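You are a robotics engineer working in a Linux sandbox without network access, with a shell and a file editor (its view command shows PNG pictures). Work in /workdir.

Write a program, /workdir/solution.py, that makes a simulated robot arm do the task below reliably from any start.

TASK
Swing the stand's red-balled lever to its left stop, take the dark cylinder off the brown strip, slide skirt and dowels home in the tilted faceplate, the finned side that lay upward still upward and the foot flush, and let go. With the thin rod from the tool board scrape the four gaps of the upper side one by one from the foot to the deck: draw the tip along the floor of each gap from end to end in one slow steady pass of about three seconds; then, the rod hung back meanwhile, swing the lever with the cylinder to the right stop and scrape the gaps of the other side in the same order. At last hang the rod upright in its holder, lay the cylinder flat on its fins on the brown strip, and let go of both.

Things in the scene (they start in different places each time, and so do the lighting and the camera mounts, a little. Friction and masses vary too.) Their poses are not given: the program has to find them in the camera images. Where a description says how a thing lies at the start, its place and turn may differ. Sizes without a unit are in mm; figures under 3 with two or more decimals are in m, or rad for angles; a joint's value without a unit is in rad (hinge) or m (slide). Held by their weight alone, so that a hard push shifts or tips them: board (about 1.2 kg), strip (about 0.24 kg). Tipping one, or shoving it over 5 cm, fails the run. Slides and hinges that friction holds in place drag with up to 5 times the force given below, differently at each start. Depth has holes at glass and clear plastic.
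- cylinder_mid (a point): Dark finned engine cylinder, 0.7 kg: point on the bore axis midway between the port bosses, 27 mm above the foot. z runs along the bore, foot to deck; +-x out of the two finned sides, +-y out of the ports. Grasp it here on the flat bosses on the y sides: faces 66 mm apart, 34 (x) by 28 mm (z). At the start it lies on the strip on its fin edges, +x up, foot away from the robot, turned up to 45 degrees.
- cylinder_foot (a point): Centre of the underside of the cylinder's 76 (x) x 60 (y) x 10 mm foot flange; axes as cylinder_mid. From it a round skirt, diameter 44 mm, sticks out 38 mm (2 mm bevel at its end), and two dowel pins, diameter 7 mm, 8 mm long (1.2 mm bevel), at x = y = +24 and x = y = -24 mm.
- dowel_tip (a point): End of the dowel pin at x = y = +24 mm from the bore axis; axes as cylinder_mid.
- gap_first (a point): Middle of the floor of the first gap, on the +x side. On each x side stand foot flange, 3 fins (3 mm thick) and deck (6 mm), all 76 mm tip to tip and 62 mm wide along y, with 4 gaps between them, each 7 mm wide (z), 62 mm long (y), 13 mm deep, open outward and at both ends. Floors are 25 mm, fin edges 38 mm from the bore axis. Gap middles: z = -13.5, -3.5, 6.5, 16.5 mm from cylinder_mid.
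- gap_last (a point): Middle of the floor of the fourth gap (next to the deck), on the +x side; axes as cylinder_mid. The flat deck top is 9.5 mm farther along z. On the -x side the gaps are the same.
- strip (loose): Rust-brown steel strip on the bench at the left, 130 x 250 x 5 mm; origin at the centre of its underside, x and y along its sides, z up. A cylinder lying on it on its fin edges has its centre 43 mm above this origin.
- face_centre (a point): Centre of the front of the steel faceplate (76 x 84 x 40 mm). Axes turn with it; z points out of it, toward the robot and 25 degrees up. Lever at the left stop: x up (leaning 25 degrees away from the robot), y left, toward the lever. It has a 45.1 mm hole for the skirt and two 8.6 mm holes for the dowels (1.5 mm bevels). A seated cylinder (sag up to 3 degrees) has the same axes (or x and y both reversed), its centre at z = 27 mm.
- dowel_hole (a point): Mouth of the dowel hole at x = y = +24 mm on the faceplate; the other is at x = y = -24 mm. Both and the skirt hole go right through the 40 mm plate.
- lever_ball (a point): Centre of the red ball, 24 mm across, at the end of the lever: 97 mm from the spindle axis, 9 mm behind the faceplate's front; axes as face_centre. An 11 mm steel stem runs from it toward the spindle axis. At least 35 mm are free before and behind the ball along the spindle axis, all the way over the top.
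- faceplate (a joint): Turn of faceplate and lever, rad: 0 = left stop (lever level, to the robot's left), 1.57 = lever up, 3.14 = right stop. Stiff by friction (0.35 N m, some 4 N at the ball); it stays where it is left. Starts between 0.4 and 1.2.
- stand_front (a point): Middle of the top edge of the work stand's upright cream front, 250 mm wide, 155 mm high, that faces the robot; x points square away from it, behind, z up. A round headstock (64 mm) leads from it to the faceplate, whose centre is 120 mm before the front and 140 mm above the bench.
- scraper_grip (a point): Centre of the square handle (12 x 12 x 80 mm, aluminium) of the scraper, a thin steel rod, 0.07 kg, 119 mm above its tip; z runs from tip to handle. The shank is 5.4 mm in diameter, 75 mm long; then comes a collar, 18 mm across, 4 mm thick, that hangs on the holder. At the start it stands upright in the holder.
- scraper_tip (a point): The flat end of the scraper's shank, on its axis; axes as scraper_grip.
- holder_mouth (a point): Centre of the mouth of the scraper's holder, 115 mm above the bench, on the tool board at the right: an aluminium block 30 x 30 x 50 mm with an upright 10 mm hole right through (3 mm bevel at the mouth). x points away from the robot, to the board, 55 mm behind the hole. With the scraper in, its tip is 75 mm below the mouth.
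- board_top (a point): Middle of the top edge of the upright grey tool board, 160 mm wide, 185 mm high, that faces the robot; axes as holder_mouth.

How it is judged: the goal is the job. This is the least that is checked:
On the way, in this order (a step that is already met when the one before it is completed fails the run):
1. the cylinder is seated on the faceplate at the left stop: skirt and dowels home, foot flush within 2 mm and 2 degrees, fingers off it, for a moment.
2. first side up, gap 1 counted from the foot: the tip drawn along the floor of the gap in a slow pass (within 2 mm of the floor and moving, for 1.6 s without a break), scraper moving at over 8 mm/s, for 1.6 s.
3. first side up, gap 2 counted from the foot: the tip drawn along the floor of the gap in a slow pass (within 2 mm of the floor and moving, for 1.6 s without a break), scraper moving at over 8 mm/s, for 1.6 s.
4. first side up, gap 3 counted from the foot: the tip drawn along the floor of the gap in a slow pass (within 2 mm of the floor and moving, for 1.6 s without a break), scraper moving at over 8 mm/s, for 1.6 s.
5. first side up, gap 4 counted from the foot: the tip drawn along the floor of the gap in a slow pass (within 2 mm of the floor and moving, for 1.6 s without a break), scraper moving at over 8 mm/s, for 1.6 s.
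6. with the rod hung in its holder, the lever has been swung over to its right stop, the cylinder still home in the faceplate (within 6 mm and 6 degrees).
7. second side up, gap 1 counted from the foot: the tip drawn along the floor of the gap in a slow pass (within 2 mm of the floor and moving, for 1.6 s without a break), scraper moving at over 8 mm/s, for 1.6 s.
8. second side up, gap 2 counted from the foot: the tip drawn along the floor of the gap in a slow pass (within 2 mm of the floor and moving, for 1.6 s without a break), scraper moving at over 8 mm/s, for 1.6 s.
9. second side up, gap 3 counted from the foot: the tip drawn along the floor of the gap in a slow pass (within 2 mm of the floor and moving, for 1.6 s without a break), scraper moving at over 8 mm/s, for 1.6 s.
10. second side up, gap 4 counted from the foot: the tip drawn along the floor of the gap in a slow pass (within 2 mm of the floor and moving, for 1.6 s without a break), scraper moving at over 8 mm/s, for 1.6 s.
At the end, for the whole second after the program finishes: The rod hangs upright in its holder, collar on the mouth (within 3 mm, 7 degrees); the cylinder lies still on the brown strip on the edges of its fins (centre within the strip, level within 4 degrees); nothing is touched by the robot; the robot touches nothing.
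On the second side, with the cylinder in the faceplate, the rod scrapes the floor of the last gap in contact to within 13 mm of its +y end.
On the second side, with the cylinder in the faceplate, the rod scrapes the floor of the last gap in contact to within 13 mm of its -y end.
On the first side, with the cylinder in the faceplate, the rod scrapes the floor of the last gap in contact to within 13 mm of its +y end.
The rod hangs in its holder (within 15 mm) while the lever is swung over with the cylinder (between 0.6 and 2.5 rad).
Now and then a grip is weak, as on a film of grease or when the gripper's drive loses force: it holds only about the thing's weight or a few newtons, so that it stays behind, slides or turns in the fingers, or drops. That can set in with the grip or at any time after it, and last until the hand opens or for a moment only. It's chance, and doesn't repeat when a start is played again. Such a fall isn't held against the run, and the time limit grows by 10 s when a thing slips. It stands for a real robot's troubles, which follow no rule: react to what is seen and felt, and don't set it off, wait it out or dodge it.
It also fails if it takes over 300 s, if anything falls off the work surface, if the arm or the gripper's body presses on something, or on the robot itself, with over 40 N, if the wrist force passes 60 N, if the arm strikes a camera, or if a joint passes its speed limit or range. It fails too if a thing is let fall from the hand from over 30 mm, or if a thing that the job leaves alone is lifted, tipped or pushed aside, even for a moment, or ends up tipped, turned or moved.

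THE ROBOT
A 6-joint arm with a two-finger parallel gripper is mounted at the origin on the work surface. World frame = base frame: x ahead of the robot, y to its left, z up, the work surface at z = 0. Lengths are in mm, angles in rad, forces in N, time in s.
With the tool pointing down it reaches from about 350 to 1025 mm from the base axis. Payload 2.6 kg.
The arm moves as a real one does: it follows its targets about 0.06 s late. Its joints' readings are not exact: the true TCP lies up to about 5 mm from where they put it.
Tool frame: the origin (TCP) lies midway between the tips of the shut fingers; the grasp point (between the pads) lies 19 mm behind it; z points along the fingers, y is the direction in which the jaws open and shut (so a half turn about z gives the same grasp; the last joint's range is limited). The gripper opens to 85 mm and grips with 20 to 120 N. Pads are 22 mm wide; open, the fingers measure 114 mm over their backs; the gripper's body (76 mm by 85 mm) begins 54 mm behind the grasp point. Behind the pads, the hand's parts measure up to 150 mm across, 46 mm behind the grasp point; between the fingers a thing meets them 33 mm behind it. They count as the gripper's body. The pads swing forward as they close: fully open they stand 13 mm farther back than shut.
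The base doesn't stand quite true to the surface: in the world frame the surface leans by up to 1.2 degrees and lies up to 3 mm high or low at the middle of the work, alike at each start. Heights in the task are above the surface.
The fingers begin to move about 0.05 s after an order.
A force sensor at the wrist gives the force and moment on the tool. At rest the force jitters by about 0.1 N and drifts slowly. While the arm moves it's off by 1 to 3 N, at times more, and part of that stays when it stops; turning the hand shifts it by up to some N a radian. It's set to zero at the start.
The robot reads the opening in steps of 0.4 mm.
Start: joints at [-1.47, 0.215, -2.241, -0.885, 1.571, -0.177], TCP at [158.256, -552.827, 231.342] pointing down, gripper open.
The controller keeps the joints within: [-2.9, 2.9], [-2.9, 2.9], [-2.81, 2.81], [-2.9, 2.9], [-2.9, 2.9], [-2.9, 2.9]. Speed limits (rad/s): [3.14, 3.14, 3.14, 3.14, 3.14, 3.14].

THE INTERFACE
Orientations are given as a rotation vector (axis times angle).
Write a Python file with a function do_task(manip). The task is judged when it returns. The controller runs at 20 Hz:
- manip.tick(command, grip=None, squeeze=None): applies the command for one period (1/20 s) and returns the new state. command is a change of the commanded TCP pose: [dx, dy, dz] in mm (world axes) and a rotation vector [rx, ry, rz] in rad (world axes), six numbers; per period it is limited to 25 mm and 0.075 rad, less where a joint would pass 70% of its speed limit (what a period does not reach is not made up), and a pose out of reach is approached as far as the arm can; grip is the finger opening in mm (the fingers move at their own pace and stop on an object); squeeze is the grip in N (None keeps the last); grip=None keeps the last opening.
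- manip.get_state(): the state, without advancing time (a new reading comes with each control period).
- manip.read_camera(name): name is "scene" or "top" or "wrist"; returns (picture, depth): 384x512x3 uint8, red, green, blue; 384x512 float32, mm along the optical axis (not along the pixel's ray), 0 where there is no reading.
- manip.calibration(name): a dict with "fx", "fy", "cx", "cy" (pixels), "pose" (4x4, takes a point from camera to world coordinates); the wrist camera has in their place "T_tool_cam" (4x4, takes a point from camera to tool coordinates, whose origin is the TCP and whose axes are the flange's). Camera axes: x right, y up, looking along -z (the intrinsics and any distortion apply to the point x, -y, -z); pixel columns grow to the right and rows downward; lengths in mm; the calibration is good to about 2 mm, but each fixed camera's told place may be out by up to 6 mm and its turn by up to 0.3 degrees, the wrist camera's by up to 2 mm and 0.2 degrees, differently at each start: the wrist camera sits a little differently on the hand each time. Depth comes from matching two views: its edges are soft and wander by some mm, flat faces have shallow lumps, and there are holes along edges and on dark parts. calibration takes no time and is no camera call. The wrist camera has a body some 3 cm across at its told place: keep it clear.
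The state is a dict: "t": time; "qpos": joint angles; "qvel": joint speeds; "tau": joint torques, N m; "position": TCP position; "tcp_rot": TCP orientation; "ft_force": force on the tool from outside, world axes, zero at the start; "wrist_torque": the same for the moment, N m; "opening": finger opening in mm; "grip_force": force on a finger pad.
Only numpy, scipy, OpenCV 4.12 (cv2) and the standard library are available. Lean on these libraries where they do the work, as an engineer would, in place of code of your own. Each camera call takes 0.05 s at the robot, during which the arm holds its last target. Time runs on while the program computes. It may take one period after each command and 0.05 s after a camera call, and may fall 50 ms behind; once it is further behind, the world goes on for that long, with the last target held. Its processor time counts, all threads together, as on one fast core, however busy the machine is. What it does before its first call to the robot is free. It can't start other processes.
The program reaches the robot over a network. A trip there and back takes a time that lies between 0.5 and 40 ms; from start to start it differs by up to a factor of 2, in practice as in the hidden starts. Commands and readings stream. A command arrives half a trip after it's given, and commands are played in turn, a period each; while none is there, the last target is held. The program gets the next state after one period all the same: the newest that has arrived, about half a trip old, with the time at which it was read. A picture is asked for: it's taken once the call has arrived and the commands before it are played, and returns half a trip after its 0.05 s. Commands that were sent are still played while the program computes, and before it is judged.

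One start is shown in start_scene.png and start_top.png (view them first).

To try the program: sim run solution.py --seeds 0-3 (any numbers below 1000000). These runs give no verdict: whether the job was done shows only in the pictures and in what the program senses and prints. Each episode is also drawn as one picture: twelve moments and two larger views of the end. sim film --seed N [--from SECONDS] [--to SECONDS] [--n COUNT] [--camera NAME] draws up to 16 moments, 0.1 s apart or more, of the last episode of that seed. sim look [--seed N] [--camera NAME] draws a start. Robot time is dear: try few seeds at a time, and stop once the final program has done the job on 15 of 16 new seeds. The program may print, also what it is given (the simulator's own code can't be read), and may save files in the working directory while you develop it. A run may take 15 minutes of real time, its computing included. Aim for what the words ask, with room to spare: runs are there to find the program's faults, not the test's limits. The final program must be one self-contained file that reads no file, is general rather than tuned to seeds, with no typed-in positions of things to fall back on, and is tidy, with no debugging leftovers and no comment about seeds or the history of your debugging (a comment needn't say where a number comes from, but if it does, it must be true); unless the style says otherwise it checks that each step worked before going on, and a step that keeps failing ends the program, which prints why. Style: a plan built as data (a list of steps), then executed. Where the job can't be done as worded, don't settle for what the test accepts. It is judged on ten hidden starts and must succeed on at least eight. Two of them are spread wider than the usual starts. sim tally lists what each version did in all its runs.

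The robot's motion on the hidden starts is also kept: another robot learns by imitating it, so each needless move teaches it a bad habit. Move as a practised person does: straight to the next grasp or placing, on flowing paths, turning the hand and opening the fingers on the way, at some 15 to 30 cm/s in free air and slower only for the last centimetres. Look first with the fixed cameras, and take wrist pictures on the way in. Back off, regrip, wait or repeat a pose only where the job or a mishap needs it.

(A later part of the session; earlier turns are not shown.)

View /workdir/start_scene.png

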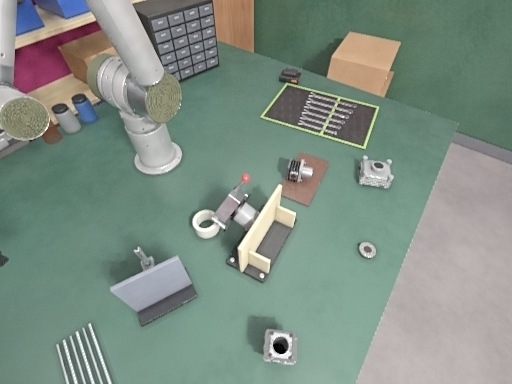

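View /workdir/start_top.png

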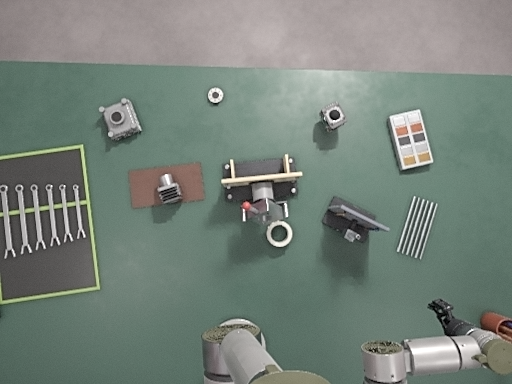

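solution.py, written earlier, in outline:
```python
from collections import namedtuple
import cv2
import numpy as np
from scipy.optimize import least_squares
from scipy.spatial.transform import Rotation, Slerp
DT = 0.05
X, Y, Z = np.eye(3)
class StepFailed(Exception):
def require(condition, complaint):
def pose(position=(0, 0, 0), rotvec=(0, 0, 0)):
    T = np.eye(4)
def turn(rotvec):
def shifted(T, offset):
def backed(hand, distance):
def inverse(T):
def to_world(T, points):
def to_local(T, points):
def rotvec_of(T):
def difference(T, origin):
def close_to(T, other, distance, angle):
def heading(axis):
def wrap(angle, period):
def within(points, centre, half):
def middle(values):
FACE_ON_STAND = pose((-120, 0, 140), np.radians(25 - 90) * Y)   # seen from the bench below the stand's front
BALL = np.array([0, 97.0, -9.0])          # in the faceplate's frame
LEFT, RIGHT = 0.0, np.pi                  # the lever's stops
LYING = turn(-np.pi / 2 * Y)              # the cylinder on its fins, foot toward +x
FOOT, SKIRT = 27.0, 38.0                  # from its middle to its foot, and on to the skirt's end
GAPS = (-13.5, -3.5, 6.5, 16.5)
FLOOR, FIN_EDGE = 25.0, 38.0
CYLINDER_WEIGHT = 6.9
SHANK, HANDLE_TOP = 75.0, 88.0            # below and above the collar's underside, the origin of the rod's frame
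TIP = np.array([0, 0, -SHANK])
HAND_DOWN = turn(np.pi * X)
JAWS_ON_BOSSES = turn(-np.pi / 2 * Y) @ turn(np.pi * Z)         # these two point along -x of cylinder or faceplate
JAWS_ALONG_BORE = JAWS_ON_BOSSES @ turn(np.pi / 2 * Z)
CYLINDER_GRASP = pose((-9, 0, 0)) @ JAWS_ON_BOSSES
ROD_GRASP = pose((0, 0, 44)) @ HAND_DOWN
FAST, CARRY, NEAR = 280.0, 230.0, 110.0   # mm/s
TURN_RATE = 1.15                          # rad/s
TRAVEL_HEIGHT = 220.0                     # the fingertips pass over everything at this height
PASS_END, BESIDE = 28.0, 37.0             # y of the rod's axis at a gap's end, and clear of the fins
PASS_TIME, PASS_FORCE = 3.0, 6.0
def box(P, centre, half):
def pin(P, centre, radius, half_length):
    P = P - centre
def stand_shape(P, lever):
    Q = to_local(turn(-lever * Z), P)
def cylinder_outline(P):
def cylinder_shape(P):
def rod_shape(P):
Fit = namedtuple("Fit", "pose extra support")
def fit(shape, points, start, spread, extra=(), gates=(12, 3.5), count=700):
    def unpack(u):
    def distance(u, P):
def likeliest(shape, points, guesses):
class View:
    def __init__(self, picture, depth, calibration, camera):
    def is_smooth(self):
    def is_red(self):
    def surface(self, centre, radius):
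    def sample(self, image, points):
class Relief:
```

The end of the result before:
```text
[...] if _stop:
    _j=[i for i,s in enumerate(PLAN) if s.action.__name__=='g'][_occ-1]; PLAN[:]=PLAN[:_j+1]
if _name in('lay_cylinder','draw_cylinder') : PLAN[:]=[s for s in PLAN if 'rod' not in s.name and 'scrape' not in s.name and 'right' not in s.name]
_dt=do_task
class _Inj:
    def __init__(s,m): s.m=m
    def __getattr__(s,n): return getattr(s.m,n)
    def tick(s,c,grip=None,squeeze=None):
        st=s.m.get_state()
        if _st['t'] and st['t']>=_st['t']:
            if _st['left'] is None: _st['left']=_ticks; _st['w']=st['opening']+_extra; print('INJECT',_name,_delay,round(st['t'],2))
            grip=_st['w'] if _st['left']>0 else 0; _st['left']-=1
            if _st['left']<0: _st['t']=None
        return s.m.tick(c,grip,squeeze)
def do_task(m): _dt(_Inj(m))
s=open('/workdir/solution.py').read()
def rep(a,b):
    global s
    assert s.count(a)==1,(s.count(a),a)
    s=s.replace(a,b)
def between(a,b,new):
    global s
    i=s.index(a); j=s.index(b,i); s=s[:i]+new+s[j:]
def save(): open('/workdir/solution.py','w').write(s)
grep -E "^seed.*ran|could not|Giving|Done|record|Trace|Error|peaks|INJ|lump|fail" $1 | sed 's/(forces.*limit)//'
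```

```bash
cd /workdir && cat dev/rec.py; ls data | head -50; ls dev; cat dev/lg.py; sim tally | tail -30
```

```text

# ---- development recorder
import pickle, os, traceback, zlib
np.set_printoptions(precision=2, suppress=True, linewidth=200)
_do = do_task
class _Rec:
    def __init__(s, m): s.m=m; s.log=[]; s.pics=[]
    def tick(s,c,grip=None,squeeze=None):
        st=s.m.tick(c,grip,squeeze); s.log.append((np.array(c),grip,st)); return st
    def get_state(s): return s.m.get_state()
    def calibration(s,n): return s.m.calibration(n)
    def read_camera(s,n):
        r=s.m.read_camera(n); s.pics.append((n,r,s.m.calibration(n),s.m.get_state())); return r
_jobs=[]; _snap=[]
_init=Job.__init__
def _i(self,m): _init(self,m); _jobs.append(self)
Job.__init__=_i
_look=Arm.glance
def _l(self,*a,**k):
    v=_look(self,*a,**k); _snap.append({k:(x.copy() if hasattr(x,'copy') else x) for k,x in {**_jobs[0].__dict__,**_jobs[0].scene.__dict__}.items() if k not in ('arm','scene','fixtures')}); return v
Arm.glance=_l
_tg=[]; _step=Arm.step
def _s(self,*a,**k):
    _step(self,*a,**k); _tg.append((self.target.copy(),self.force.copy()))
Arm.step=_s
def do_task(m):
    r=_Rec(m)
    try: _do(r)
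    except Exception: print(traceback.format_exc())
    key='%d'%(zlib.crc32(np.round(m.calibration('top')['pose'][:3,3]).tobytes())%100000)
    F=[(np.linalg.norm(l[2]['ft_force']),l[2]['t']) for l in r.log]; print('record',key,'peak %.0f at %.1f'%max(F), 'q3min %.2f q6 %.2f %.2f'%(min(l[2]['qpos'][2] for l in r.log),min(l[2]['qpos'][5] for l in r.log),max(l[2]['qpos'][5] for l in r.log)))
    pickle.dump(dict(log=r.log,pics=r.pics,snap=_snap,tg=_tg),open('/workdir/data/r%s.pkl'%key,'wb'))
e0.pkl
e1.pkl
i0.pkl
i1.pkl
p0_2811.pkl
p10_2150.pkl
p11_2796.pkl
p1_3958.pkl
p2_2640.pkl
p3_5688.pkl
p4_7395.pkl
p5_3357.pkl
p6_3513.pkl
p7_2432.pkl
p8_3415.pkl
p9_6465.pkl
r13974.pkl
r149.pkl
r17862.pkl
r32029.pkl
r32162.pkl
r34994.pkl
r40664.pkl
r42009.pkl
r54055.pkl
r54443.pkl
r54918.pkl
r60651.pkl
r62672.pkl
r68391.pkl
r70482.pkl
r80007.pkl
r92211.pkl
r92411.pkl
r94655.pkl
r96650.pkl
coarse.py
count
ed.py
explore.py
fault.py
faults.json
fit0.py
go.sh
i2.py
i3.py
id2.py
ident.py
jl.py
kin.npy
kin.py
lg.py
out.txt
pics.py
plot.py
probe.py
rec.py
run.py
sm.sh
st.py
t0.py
t1.py
t2.py
t3.py
tr.py
v.py
v2.py
v3.py
x1.py
x2.py
import pickle,sys,numpy as np
from scipy.spatial.transform import Rotation as Rot
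np.set_printoptions(precision=2,suppress=True,linewidth=220)
d=pickle.load(open('/workdir/data/r%s.pkl'%sys.argv[1],'rb')); a,b=map(float,sys.argv[2:4]); n=int(sys.argv[4]) if len(sys.argv)>4 else 1
for c,g,s in [l for l in d['log'] if a<=l[2]['t']<=b][::n]:
    R=Rot.from_rotvec(s['tcp_rot']).as_matrix()
    print('%.2f'%s['t'],'cmd',c[:3]@R,'p',s['position'],'Ft',s['ft_force']@R,'Mt',s['wrist_torque']@R,'op %.1f gf %.0f'%(s['opening'],s['grip_force']))
versions 1-2: 14 runs
version 3, dev/run.py: 2 runs, on seeds 0-1; peak wrist force 43 N, highest fall 0 mm, largest shift of a thing to be left alone 0 mm
version 4, dev/run.py: 2 runs, on seeds 0-1; peak wrist force 39 N, highest fall 0 mm, largest shift of a thing to be left alone 0 mm
version 5, dev/ident.py: 2 runs, on seeds 2-3; peak wrist force 3 N, highest fall 0 mm, largest shift of a thing to be left alone 0 mm
version 6, dev/id2.py: 1 runs, on seeds 2; peak wrist force 32 N, highest fall 0 mm, largest shift of a thing to be left alone 0 mm
version 7, dev/id2.py: 1 runs, on seeds 2; peak wrist force 10 N, highest fall 0 mm, largest shift of a thing to be left alone 0 mm
version 8, dev/run.py: 2 runs, on seeds 0-1; peak wrist force 41 N, highest fall 0 mm, largest shift of a thing to be left alone 0 mm
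version 9, dev/run.py: 2 runs, on seeds 1-2; peak wrist force 28 N, highest fall 0 mm, largest shift of a thing to be left alone 0 mm
version 10, dev/run.py: 4 runs, on seeds 0-3; peak wrist force 33 N, highest fall 0 mm, largest shift of a thing to be left alone 0 mm
version 11, dev/run.py: 2 runs, on seeds 3-4; peak wrist force 41 N, highest fall 0 mm, largest shift of a thing to be left alone 0 mm
version 12, dev/run.py: 4 runs, on seeds 4-7; peak wrist force 30 N, highest fall 0 mm, largest shift of a thing to be left alone 0 mm
version 13, dev/run.py: 8 runs, on seeds 8-15; peak wrist force 27 N, highest fall 501 mm, largest shift of a thing to be left alone 0 mm
version 14, dev/run.py: 12 runs, on seeds 8-19; peak wrist force 34 N, highest fall 3 mm, largest shift of a thing to be left alone 0 mm
The program as it stands hasn't run.
```

```bash
cd /workdir/dev && grep -E "record" out.txt | head -20; cat > t4.py <<'E'
import sys,pickle,re,io,contextlib; sys.path.insert(0,'..')
from solution import *
np.set_printoptions(precision=1,suppress=True,linewidth=200)
for key in re.findall(r'record (\d+)',open('out.txt').read()):
    d=pickle.load(open(f'../data/r{key}.pkl','rb'))
    W=[p for p in d['pics'] if p[0]=='wrist']
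    told=W[0][2]['T_tool_cam']; mount=shifted(told,-finger_middle(View(*W[0][1],W[0][2],told))*Y)
    for p,s in zip(W,d['snap']):
        st=p[3]
        if st['t']>75 and st['opening']>80 and st['position'][2]>190:
            hand=pose(st['position'],st['tcp_rot']); v=View(*p[1],p[2],hand@mount)
            sc=Scene.__new__(Scene); sc.__dict__.update(s)
            with contextlib.redirect_stdout(io.StringIO()): T=sc.see_fins(v,s['cylinder'],12)
            top = within(to_local(T, v.cloud[v.valid]), (FIN_EDGE, 0, -22), (4, 45, 3))
            T2=T@pose(middle(top[:,1])*Y)
            L=[l[2] for l in d['log'] if st['t']<l[2]['t']<st['t']+5]
            i=next(i for i,l in enumerate(L) if l['grip_force']>80)
            f=sc.face
            print(key,'fins',to_local(f,T[:3,3]),'foot',to_local(f,T2[:3,3])[1].round(1),'work',to_local(f,s['work'][:3,3]),'prev',to_local(f,s['cylinder'][:3,3])[1].round(1),'hand',to_local(f,L[i]['position']),'F',(L[i]['ft_force']-st['ft_force'])@f[:3,:3],'peak',max(np.linalg.norm(l['ft_force']) for l in L[:i+5]).round(0))
            break
E
python3 t4.py
```

```text
    record 34994 peak 44 at 90.1 q3min -2.71 q6 -0.20 1.66
    record 32029 peak 34 at 53.6 q3min -2.56 q6 -0.23 1.63
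    record 32162 peak 29 at 8.2 q3min -2.55 q6 -0.18 1.82
    record 96650 peak 34 at 96.4 q3min -2.54 q6 -0.18 1.75
    record 94655 peak 35 at 58.6 q3min -2.63 q6 -0.18 1.72
    record 54443 peak 35 at 88.1 q3min -2.64 q6 -0.20 1.66
    record 92211 peak 25 at 7.5 q3min -2.52 q6 -0.20 1.62
    record 13974 peak 20 at 91.2 q3min -2.56 q6 -0.18 1.94
    record 17862 peak 27 at 53.6 q3min -2.57 q6 -0.18 1.83
    record 68391 peak 31 at 56.3 q3min -2.58 q6 -0.18 1.70
    record 54918 peak 31 at 58.5 q3min -2.53 q6 -0.18 1.89
    record 149 peak 33 at 93.0 q3min -2.57 q6 -0.18 1.84
34994 fins [-1.8  2.7 28.1] foot -0.2 work [-1.7  1.1 27.4] prev 1.2 hand [-8.8 -0.2 27.1] F [32.9  0.7 30.8] peak 44.0
32029 fins [-2.   3.3 27.7] foot -0.2 work [-1.5 -0.2 27.3] prev 0.9 hand [-9.  -0.  26.6] F [14.2 -1.2 13.7] peak 27.0
32162 fins [-2.2  3.2 29.3] foot 0.4 work [-2.7  1.2 26.8] prev 2.7 hand [-9.5  0.1 28.6] F [ 1.8 -0.8 -0.9] peak 20.0
96650 fins [-2.3  2.4 29.1] foot -0.3 work [-2.   2.2 27. ] prev 1.4 hand [-9.1  0.  28.2] F [13.7 -3.1 11.3] peak 34.0
94655 fins [-2.3  2.6 28.5] foot -0.2 work [-3.1  0.3 27.7] prev 1.4 hand [-8.9  0.1 27.2] F [16.6 -2.6 17.7] peak 30.0
54443 fins [-2.1  0.9 28.2] foot -0.1 work [-2.6 -0.4 28. ] prev 0.9 hand [-10.1   0.2  27.5] F [25.8  1.7 24.3] peak 35.0
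92211 fins [-2.1  3.  28.4] foot 0.3 work [-2.7  1.1 25.9] prev 2.0 hand [-9.3  0.2 27.3] F [13.  -2.2 14. ] peak 24.0
13974 fins [-1.8  2.  29.6] foot 0.0 work [-2.5  0.3 28.2] prev 1.4 hand [-9.4  0.1 28.7] F [ 7.1 -4.2  9.2] peak 20.0
17862 fins [-2.4  0.3 28.9] foot 0.0 work [-2.2  0.8 26.8] prev 0.8 hand [-10.1   0.   28.2] F [14.6 -2.5 14.9] peak 27.0
68391 fins [-2.2 -1.1 28.8] foot 0.2 work [-2.9 -0.9 29.6] prev 1.9 hand [-9.6 -0.1 28.2] F [15.   0.9 12.3] peak 22.0
54918 fins [-2.2  1.4 27.9] foot -0.6 work [-2.6  0.7 26.4] prev 1.4 hand [-9.3 -0.2 26.9] F [10.1 -2.8 13.5] peak 24.0
149 fins [-2.3  2.1 27.5] foot -0.0 work [-2.2  0.5 26.1] prev 1.3 hand [-10.   -0.1  26.6] F [23.4 -3.6 22.4] peak 33.0
```

```bash
cd /workdir/dev && python3 lg.py 34994 88.9 91.2; python3 lg.py 149 92 93.6
```

```text
88.91 cmd [ 0.   -0.02  0.48] p [433.9   37.95 149.91] Ft [ 1.67 -0.26  0.72] Mt [0.02 0.32 0.01] op 85.1 gf 0
88.96 cmd [ 0.   -0.01  0.08] p [433.5   37.64 148.77] Ft [1.69 0.09 0.17] Mt [0.02 0.32 0.02] op 85.1 gf 0
89.01 cmd [ 0.   -0.01 -0.02] p [433.64  37.34 148.55] Ft [ 2.03 -0.17 -0.34] Mt [0.02 0.32 0.01] op 85.1 gf 0
89.06 cmd [ 0.   -0.01 -0.02] p [434.02  37.05 148.74] Ft [ 2.12 -0.14 -0.52] Mt [0.01 0.32 0.02] op 85.1 gf 0
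89.11 cmd [ 0.   -0.01 -0.02] p [434.18  36.84 148.82] Ft [ 1.98 -0.1  -0.58] Mt [0.02 0.32 0.02] op 85.1 gf 0
89.16 cmd [ 0.   -0.01 -0.01] p [434.06  36.67 148.71] Ft [ 1.99 -0.29 -0.38] Mt [0.02 0.32 0.01] op 85.1 gf 0
89.21 cmd [ 0.   -0.   -0.01] p [434.12  36.52 148.75] Ft [ 1.78 -0.49 -0.54] Mt [0.02 0.33 0.01] op 83.7 gf 0
89.26 cmd [ 0.   -0.   -0.01] p [433.92  36.44 148.66] Ft [ 1.83 -0.29 -0.52] Mt [0.02 0.31 0.02] op 77.3 gf 0
89.31 cmd [ 0.   -0.   -0.01] p [433.62  36.4  148.44] Ft [ 1.76 -0.31 -0.28] Mt [0.02 0.31 0.02] op 72.4 gf 0
89.36 cmd [ 0. -0. -0.] p [433.52  36.34 148.4 ] Ft [ 1.74 -0.61 -0.43] Mt [0.02 0.32 0.02] op 72.0 gf 0
89.41 cmd [ 0. -0. -0.] p [433.56  36.2  148.45] Ft [ 1.4   0.71 -0.83] Mt [-0.14  0.28  0.04] op 71.3 gf 0
89.46 cmd [ 0. -0. -0.] p [433.69  35.77 148.55] Ft [ 0.95  1.14 -2.34] Mt [-0.42  0.1   0.06] op 70.2 gf 1
89.51 cmd [ 0. -0. -0.] p [433.94  35.36 148.72] Ft [ 0.37  2.2  -2.82] Mt [-0.66  0.01  0.08] op 69.2 gf 2
89.56 cmd [ 0.    0.02 -0.  ] p [434.15  34.91 148.89] Ft [ 0.25  3.75 -3.72] Mt [-0.89 -0.08  0.1 ] op 68.5 gf 2
89.61 cmd [ 0.    0.07 -0.  ] p [434.31  34.43 149.02] Ft [-0.7   5.09 -4.37] Mt [-1.14 -0.15  0.11] op 67.4 gf 3
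89.66 cmd [0.   0.11 0.  ] p [434.46  33.95 149.15] Ft [-1.27  6.05 -5.26] Mt [-1.38 -0.27  0.12] op 66.4 gf 3
89.71 cmd [0.   0.14 0.  ] p [434.58  33.77 149.14] Ft [-3.04  5.06 -7.44] Mt [-1.08 -0.63  0.1 ] op 66.0 gf 4
89.76 cmd [0.   0.11 0.  ] p [434.58  33.75 149.13] Ft [-3.23  4.87 -7.39] Mt [-1.02 -0.64  0.1 ] op 66.0 gf 4
89.81 cmd [0.  0.1 0. ] p [434.59  33.72 149.11] Ft [-3.47  4.32 -8.02] Mt [-0.9  -0.74  0.11] op 66.0 gf 4
89.86 cmd [0.   0.09 0.  ] p [434.59  33.71 149.11] Ft [-3.69  4.07 -8.03] Mt [-0.84 -0.71  0.11] op 66.0 gf 4
89.91 cmd [0.   0.08 0.  ] p [434.58  33.71 149.09] Ft [-3.33  3.65 -8.04] Mt [-0.77 -0.67  0.09] op 66.0 gf 4
89.96 cmd [0.   0.07 0.  ] p [434.59  33.69 149.09] Ft [-3.1   3.33 -7.9 ] Mt [-0.71 -0.66  0.09] op 66.0 gf 4
90.01 cmd [0.   0.06 0.  ] p [434.68  33.68 149.19] Ft [ -8.1    2.71 -12.77] Mt [-0.5  -1.6   0.05] op 65.7 gf 19
90.06 cmd [ 0.88  0.54 -4.3 ] p [434.86  33.65 149.38] Ft [-14.03   1.57 -19.41] Mt [-0.31 -2.81  0.05] op 65.0 gf 46
90.11 cmd [ 0.09 -0.3  -1.48] p [435.08  33.63 149.66] Ft [-27.6   -0.22 -34.28] Mt [ 0.16 -5.49  0.04] op 63.9 gf 96
90.16 cmd [-0.5   0.42 -0.62] p [435.29  33.67 150.02] Ft [-12.83   1.65 -16.77] Mt [-0.4  -2.69  0.09] op 63.5 gf 121
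90.21 cmd [-3.77 -0.81  3.18] p [434.96  33.64 150.11] Ft [ 0.15  3.29 -3.63] Mt [-0.63  0.1   0.08] op 63.5 gf 120
90.26 cmd [-1.49  0.04 -0.21] p [434.55  33.84 150.32] Ft [6.1  2.39 0.18] Mt [-0.53  1.22  0.11] op 63.5 gf 120
90.31 cmd [-2.    0.03 -0.15] p [433.22  33.7  150.77] Ft [ 5.91  3.   -1.18] Mt [-0.62  1.33  0.12] op 63.5 gf 120
90.36 cmd [-2.5   0.04 -0.19] p [431.34  33.64 151.73] Ft [5.66 3.59 0.25] Mt [-0.78  1.23  0.16] op 63.5 gf 120
90.41 cmd [-3.    0.05 -0.17] p [429.06  33.51 152.78] Ft [5.87 4.37 0.64] Mt [-0.87  1.18  0.19] op 63.5 gf 120
90.46 cmd [-3.5   0.07 -0.17] p [426.54  33.36 153.96] Ft [6.17 4.12 1.74] Mt [-0.91  1.16  0.21] op 63.5 gf 120
90.51 cmd [-3.5   0.06 -0.15] p [423.56  33.14 155.29] Ft [5.69 4.62 2.49] Mt [-0.97  1.15  0.23] op 63.5 gf 120
90.56 cmd [-3.5   0.07 -0.13] p [420.26  32.89 156.77] Ft [5.26 5.09 2.52] Mt [-1.04  1.09  0.28] op 63.2 gf 121
90.61 cmd [-3.5   0.08 -0.13] p [416.91  32.64 158.26] Ft [5.81 5.82 2.95] Mt [-1.13  1.09  0.32] op 63.2 gf 121
90.66 cmd [-3.5   0.1  -0.12] p [413.59  32.35 159.72] Ft [5.54 4.47 3.72] Mt [-1.03  1.05  0.32] op 63.2 gf 121
90.71 cmd [-3.5   0.07 -0.1 ] p [410.3   32.07 161.17] Ft [5.19 4.54 3.89] Mt [-0.99  1.02  0.32] op 63.2 gf 121
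90.76 cmd [-3.5   0.07 -0.1 ] p [407.04  31.81 162.61] Ft [5.67 4.66 4.01] Mt [-0.95  1.01  0.33] op 63.2 gf 121
90.81 cmd [-3.5   0.07 -0.09] p [403.79  31.55 164.05] Ft [5.37 4.1  3.99] Mt [-0.9   1.    0.32] op 63.2 gf 121
90.86 cmd [-3.5   0.06 -0.09] p [400.45  31.64 165.51] Ft [5.33 3.05 4.14] Mt [-0.43  0.8   0.02] op 63.2 gf 121
90.91 cmd [-0.08 -0.    0.02] p [396.36  32.37 166.71] Ft [ 4.41 -0.23  5.69] Mt [0.01 0.66 0.01] op 63.2 gf 121
90.96 cmd [0.   0.05 0.27] p [393.48  32.22 168.06] Ft [1.26 1.58 6.44] Mt [-0.17  0.34  0.03] op 63.2 gf 121
91.01 cmd [-0.59 -0.09  0.23] p [394.02  32.53 168.96] Ft [ 4.55 -1.4   4.52] Mt [0.17 0.75 0.01] op 63.2 gf 121
91.06 cmd [-0.68 -4.29  0.04] p [394.17  31.9  168.93] Ft [5.4  1.12 4.62] Mt [-0.15  0.79  0.03] op 63.2 gf 121
91.11 cmd [-0.43 -0.51 -0.86] p [393.18  32.39 168.51] Ft [ 5.72 -0.3   5.85] Mt [0.06 0.81 0.02] op 63.2 gf 121
91.16 cmd [-2.58 -2.66  1.48] p [391.81  33.44 168.68] Ft [4.65 0.27 5.93] Mt [0.   0.71 0.01] op 63.2 gf 121
92.01 cmd [ 0.    0.06 -0.04] p [514.08  65.52 148.53] Ft [-0.12 -0.04  0.41] Mt [0.   0.31 0.  ] op 85.1 gf 0
92.06 cmd [ 0.    0.05 -0.03] p [514.49  65.48 148.79] Ft [-0.44  0.12  0.11] Mt [ 0.    0.33 -0.  ] op 85.1 gf 0
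92.11 cmd [ 0.    0.04 -0.02] p [514.62  65.49 148.88] Ft [-0.18 -0.19 -0.15] Mt [ 0.01  0.33 -0.  ] op 85.1 gf 0
92.16 cmd [ 0.    0.03 -0.02] p [514.45  65.5  148.71] Ft [-0.35 -0.14  0.66] Mt [ 0.    0.32 -0.  ] op 85.1 gf 0
92.21 cmd [ 0.    0.02 -0.01] p [514.51  65.48 148.75] Ft [-0.04  0.07  0.67] Mt [ 0.01  0.32 -0.  ] op 83.7 gf 0
92.26 cmd [ 0.    0.02 -0.01] p [514.62  65.48 148.87] Ft [-0.19 -0.1   0.05] Mt [ 0.01  0.33 -0.  ] op 77.3 gf 0
92.31 cmd [ 0.    0.02 -0.01] p [514.46  65.5  148.73] Ft [ 0.06 -0.27  0.14] Mt [ 0.01  0.33 -0.01] op 72.4 gf 0
92.36 cmd [ 0.    0.01 -0.01] p [514.07  65.51 148.49] Ft [-0.18 -0.13  0.35] Mt [0.   0.31 0.  ] op 72.0 gf 0
92.41 cmd [ 0.    0.01 -0.01] p [513.94  65.43 148.41] Ft [ 0.05  1.33 -0.02] Mt [-0.18  0.33  0.  ] op 71.3 gf 0
92.46 cmd [ 0.    0.02 -0.01] p [514.04  65.   148.55] Ft [-1.39  2.33 -1.86] Mt [-0.54  0.03  0.05] op 70.2 gf 1
92.51 cmd [ 0.1   0.49 -0.14] p [514.13  64.53 148.62] Ft [-1.94  3.86 -3.43] Mt [-0.89 -0.07  0.08] op 69.2 gf 2
92.56 cmd [ 0.22  1.11 -0.32] p [514.19  64.03 148.72] Ft [-2.86  5.09 -4.32] Mt [-1.17 -0.25  0.1 ] op 68.5 gf 3
92.61 cmd [ 0.36  1.78 -0.51] p [514.28  63.85 148.79] Ft [-2.74  4.9  -4.02] Mt [-1.08 -0.25  0.09] op 68.1 gf 2
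92.66 cmd [ 0.03  0.48 -0.36] p [514.29  63.81 148.77] Ft [-2.64  3.64 -3.34] Mt [-0.94 -0.2   0.08] op 68.1 gf 2
92.71 cmd [-0.    0.22 -0.22] p [514.35  63.6  148.64] Ft [ 0.15  0.91 -0.32] Mt [-0.17  0.25  0.01] op 68.1 gf 0
92.76 cmd [-0.  0.  0.] p [514.04  63.32 148.31] Ft [-0.63  1.42 -1.55] Mt [-0.49  0.2   0.  ] op 67.4 gf 1
92.81 cmd [-0.14 -0.72  0.3 ] p [514.1   62.87 148.52] Ft [-0.54  2.32 -1.39] Mt [-0.58  0.16  0.03] op 66.4 gf 1
92.86 cmd [-0.12 -0.49  0.15] p [514.26  62.7  148.69] Ft [-6.28  2.42 -7.07] Mt [-0.48 -0.98  0.02] op 65.7 gf 20
92.91 cmd [-0.17 -0.44 -1.48] p [514.34  62.7  148.87] Ft [ -8.79   3.4  -10.13] Mt [-0.73 -1.51  0.06] op 65.0 gf 48
92.96 cmd [ 0.82  0.03 -3.06] p [514.55  62.66 149.13] Ft [-21.65   3.36 -24.16] Mt [-0.76 -4.05  0.05] op 63.9 gf 100
93.01 cmd [-0.48  0.11 -0.58] p [514.66  62.68 149.38] Ft [-13.04   3.57 -15.61] Mt [-0.82 -2.42  0.08] op 63.5 gf 123
93.06 cmd [-3.71  0.28  3.29] p [514.58  62.68 149.49] Ft [-1.91  2.   -2.89] Mt [-0.45 -0.22  0.04] op 63.5 gf 121
93.11 cmd [-1.72 -0.98 -0.12] p [514.18  62.74 149.6 ] Ft [5.05 1.47 1.55] Mt [-0.34  1.33  0.06] op 63.5 gf 121
93.16 cmd [-2.36 -1.6   0.01] p [512.99  62.86 150.06] Ft [5.56 1.22 0.08] Mt [-0.19  1.39  0.03] op 63.5 gf 121
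93.21 cmd [-2.69 -1.01 -0.1 ] p [511.03  63.17 150.95] Ft [4.5 1.4 0.9] Mt [-0.25  1.28  0.04] op 63.5 gf 121
93.26 cmd [-3.02 -0.38 -0.17] p [508.6   63.79 152.09] Ft [4.8  2.38 1.93] Mt [-0.59  1.32  0.12] op 63.5 gf 121
93.31 cmd [-3.51 -0.07 -0.16] p [505.69  64.42 153.53] Ft [4.52 3.6  2.95] Mt [-0.82  1.23  0.18] op 63.5 gf 121
93.36 cmd [-3.5   0.06 -0.14] p [502.38  64.94 155.04] Ft [3.97 4.13 3.94] Mt [-0.78  1.19  0.17] op 63.5 gf 121
93.41 cmd [-3.5   0.07 -0.11] p [498.84  65.59 156.74] Ft [4.54 4.6  5.13] Mt [-1.03  1.14  0.27] op 63.5 gf 121
93.46 cmd [-3.5   0.08 -0.09] p [495.33  66.15 158.41] Ft [3.84 4.92 5.89] Mt [-1.1   1.08  0.31] op 63.5 gf 121
93.51 cmd [-3.5   0.09 -0.09] p [491.95  66.66 159.92] Ft [4.9  4.35 6.1 ] Mt [-1.05  1.07  0.32] op 63.5 gf 121
93.56 cmd [-3.5   0.08 -0.09] p [488.68  67.15 161.38] Ft [4.87 4.66 6.23] Mt [-0.99  1.04  0.32] op 63.5 gf 121
```

```bash
cd /workdir/dev && cat > t5.py <<'E'
import sys,pickle,re,glob; sys.path.insert(0,'..')
from solution import *
np.set_printoptions(precision=0,suppress=True,linewidth=200)
for f in sorted(glob.glob('../data/r*.pkl')):
    d=pickle.load(open(f,'rb')); 
    if len(d['snap'])<3: continue
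    s=d['snap'][2]; F=s['face']; H=s['holder']; S=s['strip']; C=s['cylinder']
    q=np.array([l[2]['qpos'] for l in d['log']]); i=q[:,2].argmin(); st=d['log'][i][2]
    print(f[9:-4].ljust(6),'face',F[:2,3],'%4.0f'%np.degrees(heading(-F[:3,2])),'holder',H[:2,3],'%4.0f'%np.degrees(heading(H[:3,0])),'h-in-face',to_local(F,H[:3,3])[1:],'strip',S[:2,3],'cyl',C[:2,3],'%4.0f'%np.degrees(heading(-C[:3,2])),'q3 %.2f t %.0f'%(q[i,2],st['t']),st['position'],'q5 %.2f %.2f q4 %.2f %.2f'%(q[:,4].min(),q[:,4].max(),q[:,3].min(),q[:,3].max()))
E
python3 t5.py; sim --help; sim look --help
```

```text
13974  face [579. 153.]   -9 holder [ 507. -220.]  -36 h-in-face [-379.    1.] strip [518. 316.] cyl [497. 264.]    7 q3 -2.56 t 2 [ 324. -246.  250.] q5 1.38 1.69 q4 -1.57 0.12
149    face [543.  59.]   -9 holder [ 527. -378.]  -36 h-in-face [-435.  -56.] strip [507. 347.] cyl [496. 390.]  -10 q3 -2.57 t 2 [ 325. -249.  242.] q5 1.30 1.65 q4 -1.43 0.08
17862  face [548. 103.]   -3 holder [ 637. -168.]  -30 h-in-face [-266. -105.] strip [464. 238.] cyl [475. 225.]  -33 q3 -2.57 t 2 [ 320. -249.  250.] q5 1.31 1.64 q4 -1.70 0.10
32029  face [488.  17.]    5 holder [ 475. -185.]  -39 h-in-face [-200.   17.] strip [591. 338.] cyl [584. 370.]  -43 q3 -2.56 t 2 [ 314. -256.  254.] q5 1.20 1.64 q4 -1.28 0.05
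32162  face [566.  69.]   -6 holder [ 528. -251.]  -42 h-in-face [-322.   -9.] strip [412. 280.] cyl [390. 330.]    1 q3 -2.55 t 101 [412. 279. 118.] q5 1.32 1.64 q4 -1.77 0.10
34994  face [462.  37.]    5 holder [ 465. -258.]  -39 h-in-face [-295.    9.] strip [371. 286.] cyl [381. 284.]  -34 q3 -2.71 t 92 [344. 205. 121.] q5 1.21 1.62 q4 -1.86 0.06
40664  face [468.  56.]   -9 holder [ 457. -181.]  -25 h-in-face [-237.  -35.] strip [438. 323.] cyl [419. 322.]   24 q3 -2.53 t 22 [ 455. -179.  165.] q5 1.42 1.63 q4 -1.65 0.03
42009  face [436.  32.]   -5 holder [ 541. -231.]  -22 h-in-face [-252. -126.] strip [481. 311.] cyl [478. 324.]  -11 q3 -2.65 t 2 [ 299. -206.  241.] q5 1.26 1.64 q4 -1.53 0.04
54055  face [588. -10.]   -4 holder [ 502. -178.]  -37 h-in-face [-174.   54.] strip [463. 310.] cyl [465. 264.]  -12 q3 -2.52 t 2 [ 332. -288.  239.] q5 1.25 1.61 q4 -1.65 0.12
54443  face [475. -44.]   -5 holder [ 547. -274.]  -33 h-in-face [-224.  -93.] strip [492. 216.] cyl [488. 210.]  -22 q3 -2.64 t 90 [395. 133. 140.] q5 1.21 1.61 q4 -1.63 0.05
54918  face [548. 106.]   -8 holder [ 469. -361.]  -29 h-in-face [-474.   -1.] strip [480. 306.] cyl [443. 277.]   29 q3 -2.53 t 2 [ 316. -274.  255.] q5 1.34 1.66 q4 -1.67 0.09
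60651  face [551.  14.]   -2 holder [ 476. -131.]  -45 h-in-face [-148.   51.] strip [446. 257.] cyl [414. 229.]  -31 q3 -2.62 t 11 [410. 230.  89.] q5 1.25 1.63 q4 -1.84 0.10
62672  face [494. -66.]    8 holder [ 532. -338.]  -44 h-in-face [-275.  -11.] strip [574. 343.] cyl [530. 366.]  -11 q3 -2.56 t 2 [ 321. -248.  249.] q5 1.15 1.61 q4 -1.41 0.01
68391  face [569.   8.]   -3 holder [ 430. -306.]  -32 h-in-face [-321.  101.] strip [471. 229.] cyl [433. 220.]  -27 q3 -2.58 t 11 [430. 219.  89.] q5 1.25 1.61 q4 -1.78 0.11
70482  face [517. -23.]   -8 holder [ 495. -338.]  -24 h-in-face [-315.  -30.] strip [396. 342.] cyl [425. 265.]    3 q3 -2.56 t 13 [420. 214. 111.] q5 1.26 1.63 q4 -1.76 0.06
80007  face [470.  37.]   -8 holder [ 564. -208.]  -25 h-in-face [-231. -125.] strip [377. 242.] cyl [374. 314.]   -9 q3 -2.69 t 90 [375. 218.  99.] q5 1.28 1.64 q4 -2.02 0.04
92211  face [590.  37.]    6 holder [ 468. -309.]  -39 h-in-face [-331.  133.] strip [562. 328.] cyl [551. 358.]    8 q3 -2.52 t 2 [ 329. -283.  249.] q5 1.22 1.60 q4 -1.35 0.11
92411  face [542. -41.]    1 holder [ 533. -255.]  -39 h-in-face [-214.    2.] strip [531. 294.] cyl [497. 284.]    5 q3 -2.54 t 2 [ 325. -278.  242.] q5 1.32 1.72 q4 -1.55 0.07
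94655  face [450. -13.]   -6 holder [ 413. -260.]  -36 h-in-face [-250.   -2.] strip [521. 258.] cyl [510. 250.]  -21 q3 -2.63 t 95 [377. 161. 153.] q5 1.24 1.63 q4 -1.55 0.05
96650  face [549.  -9.]   -9 holder [ 455. -331.]  -31 h-in-face [-333.   29.] strip [515. 275.] cyl [535. 259.]   21 q3 -2.54 t 2 [ 329. -270.  240.] q5 1.28 1.62 q4 -1.51 0.09
usage: sim [-h] {run,look,film,tally} ...

positional arguments:
  {run,look,film,tally}

options:
  -h, --help            show this help message and exit
usage: sim look [-h] [--seed SEED] [--camera CAMERA]

options:
  -h, --help       show this help message and exit
  --seed SEED
  --camera CAMERA
```

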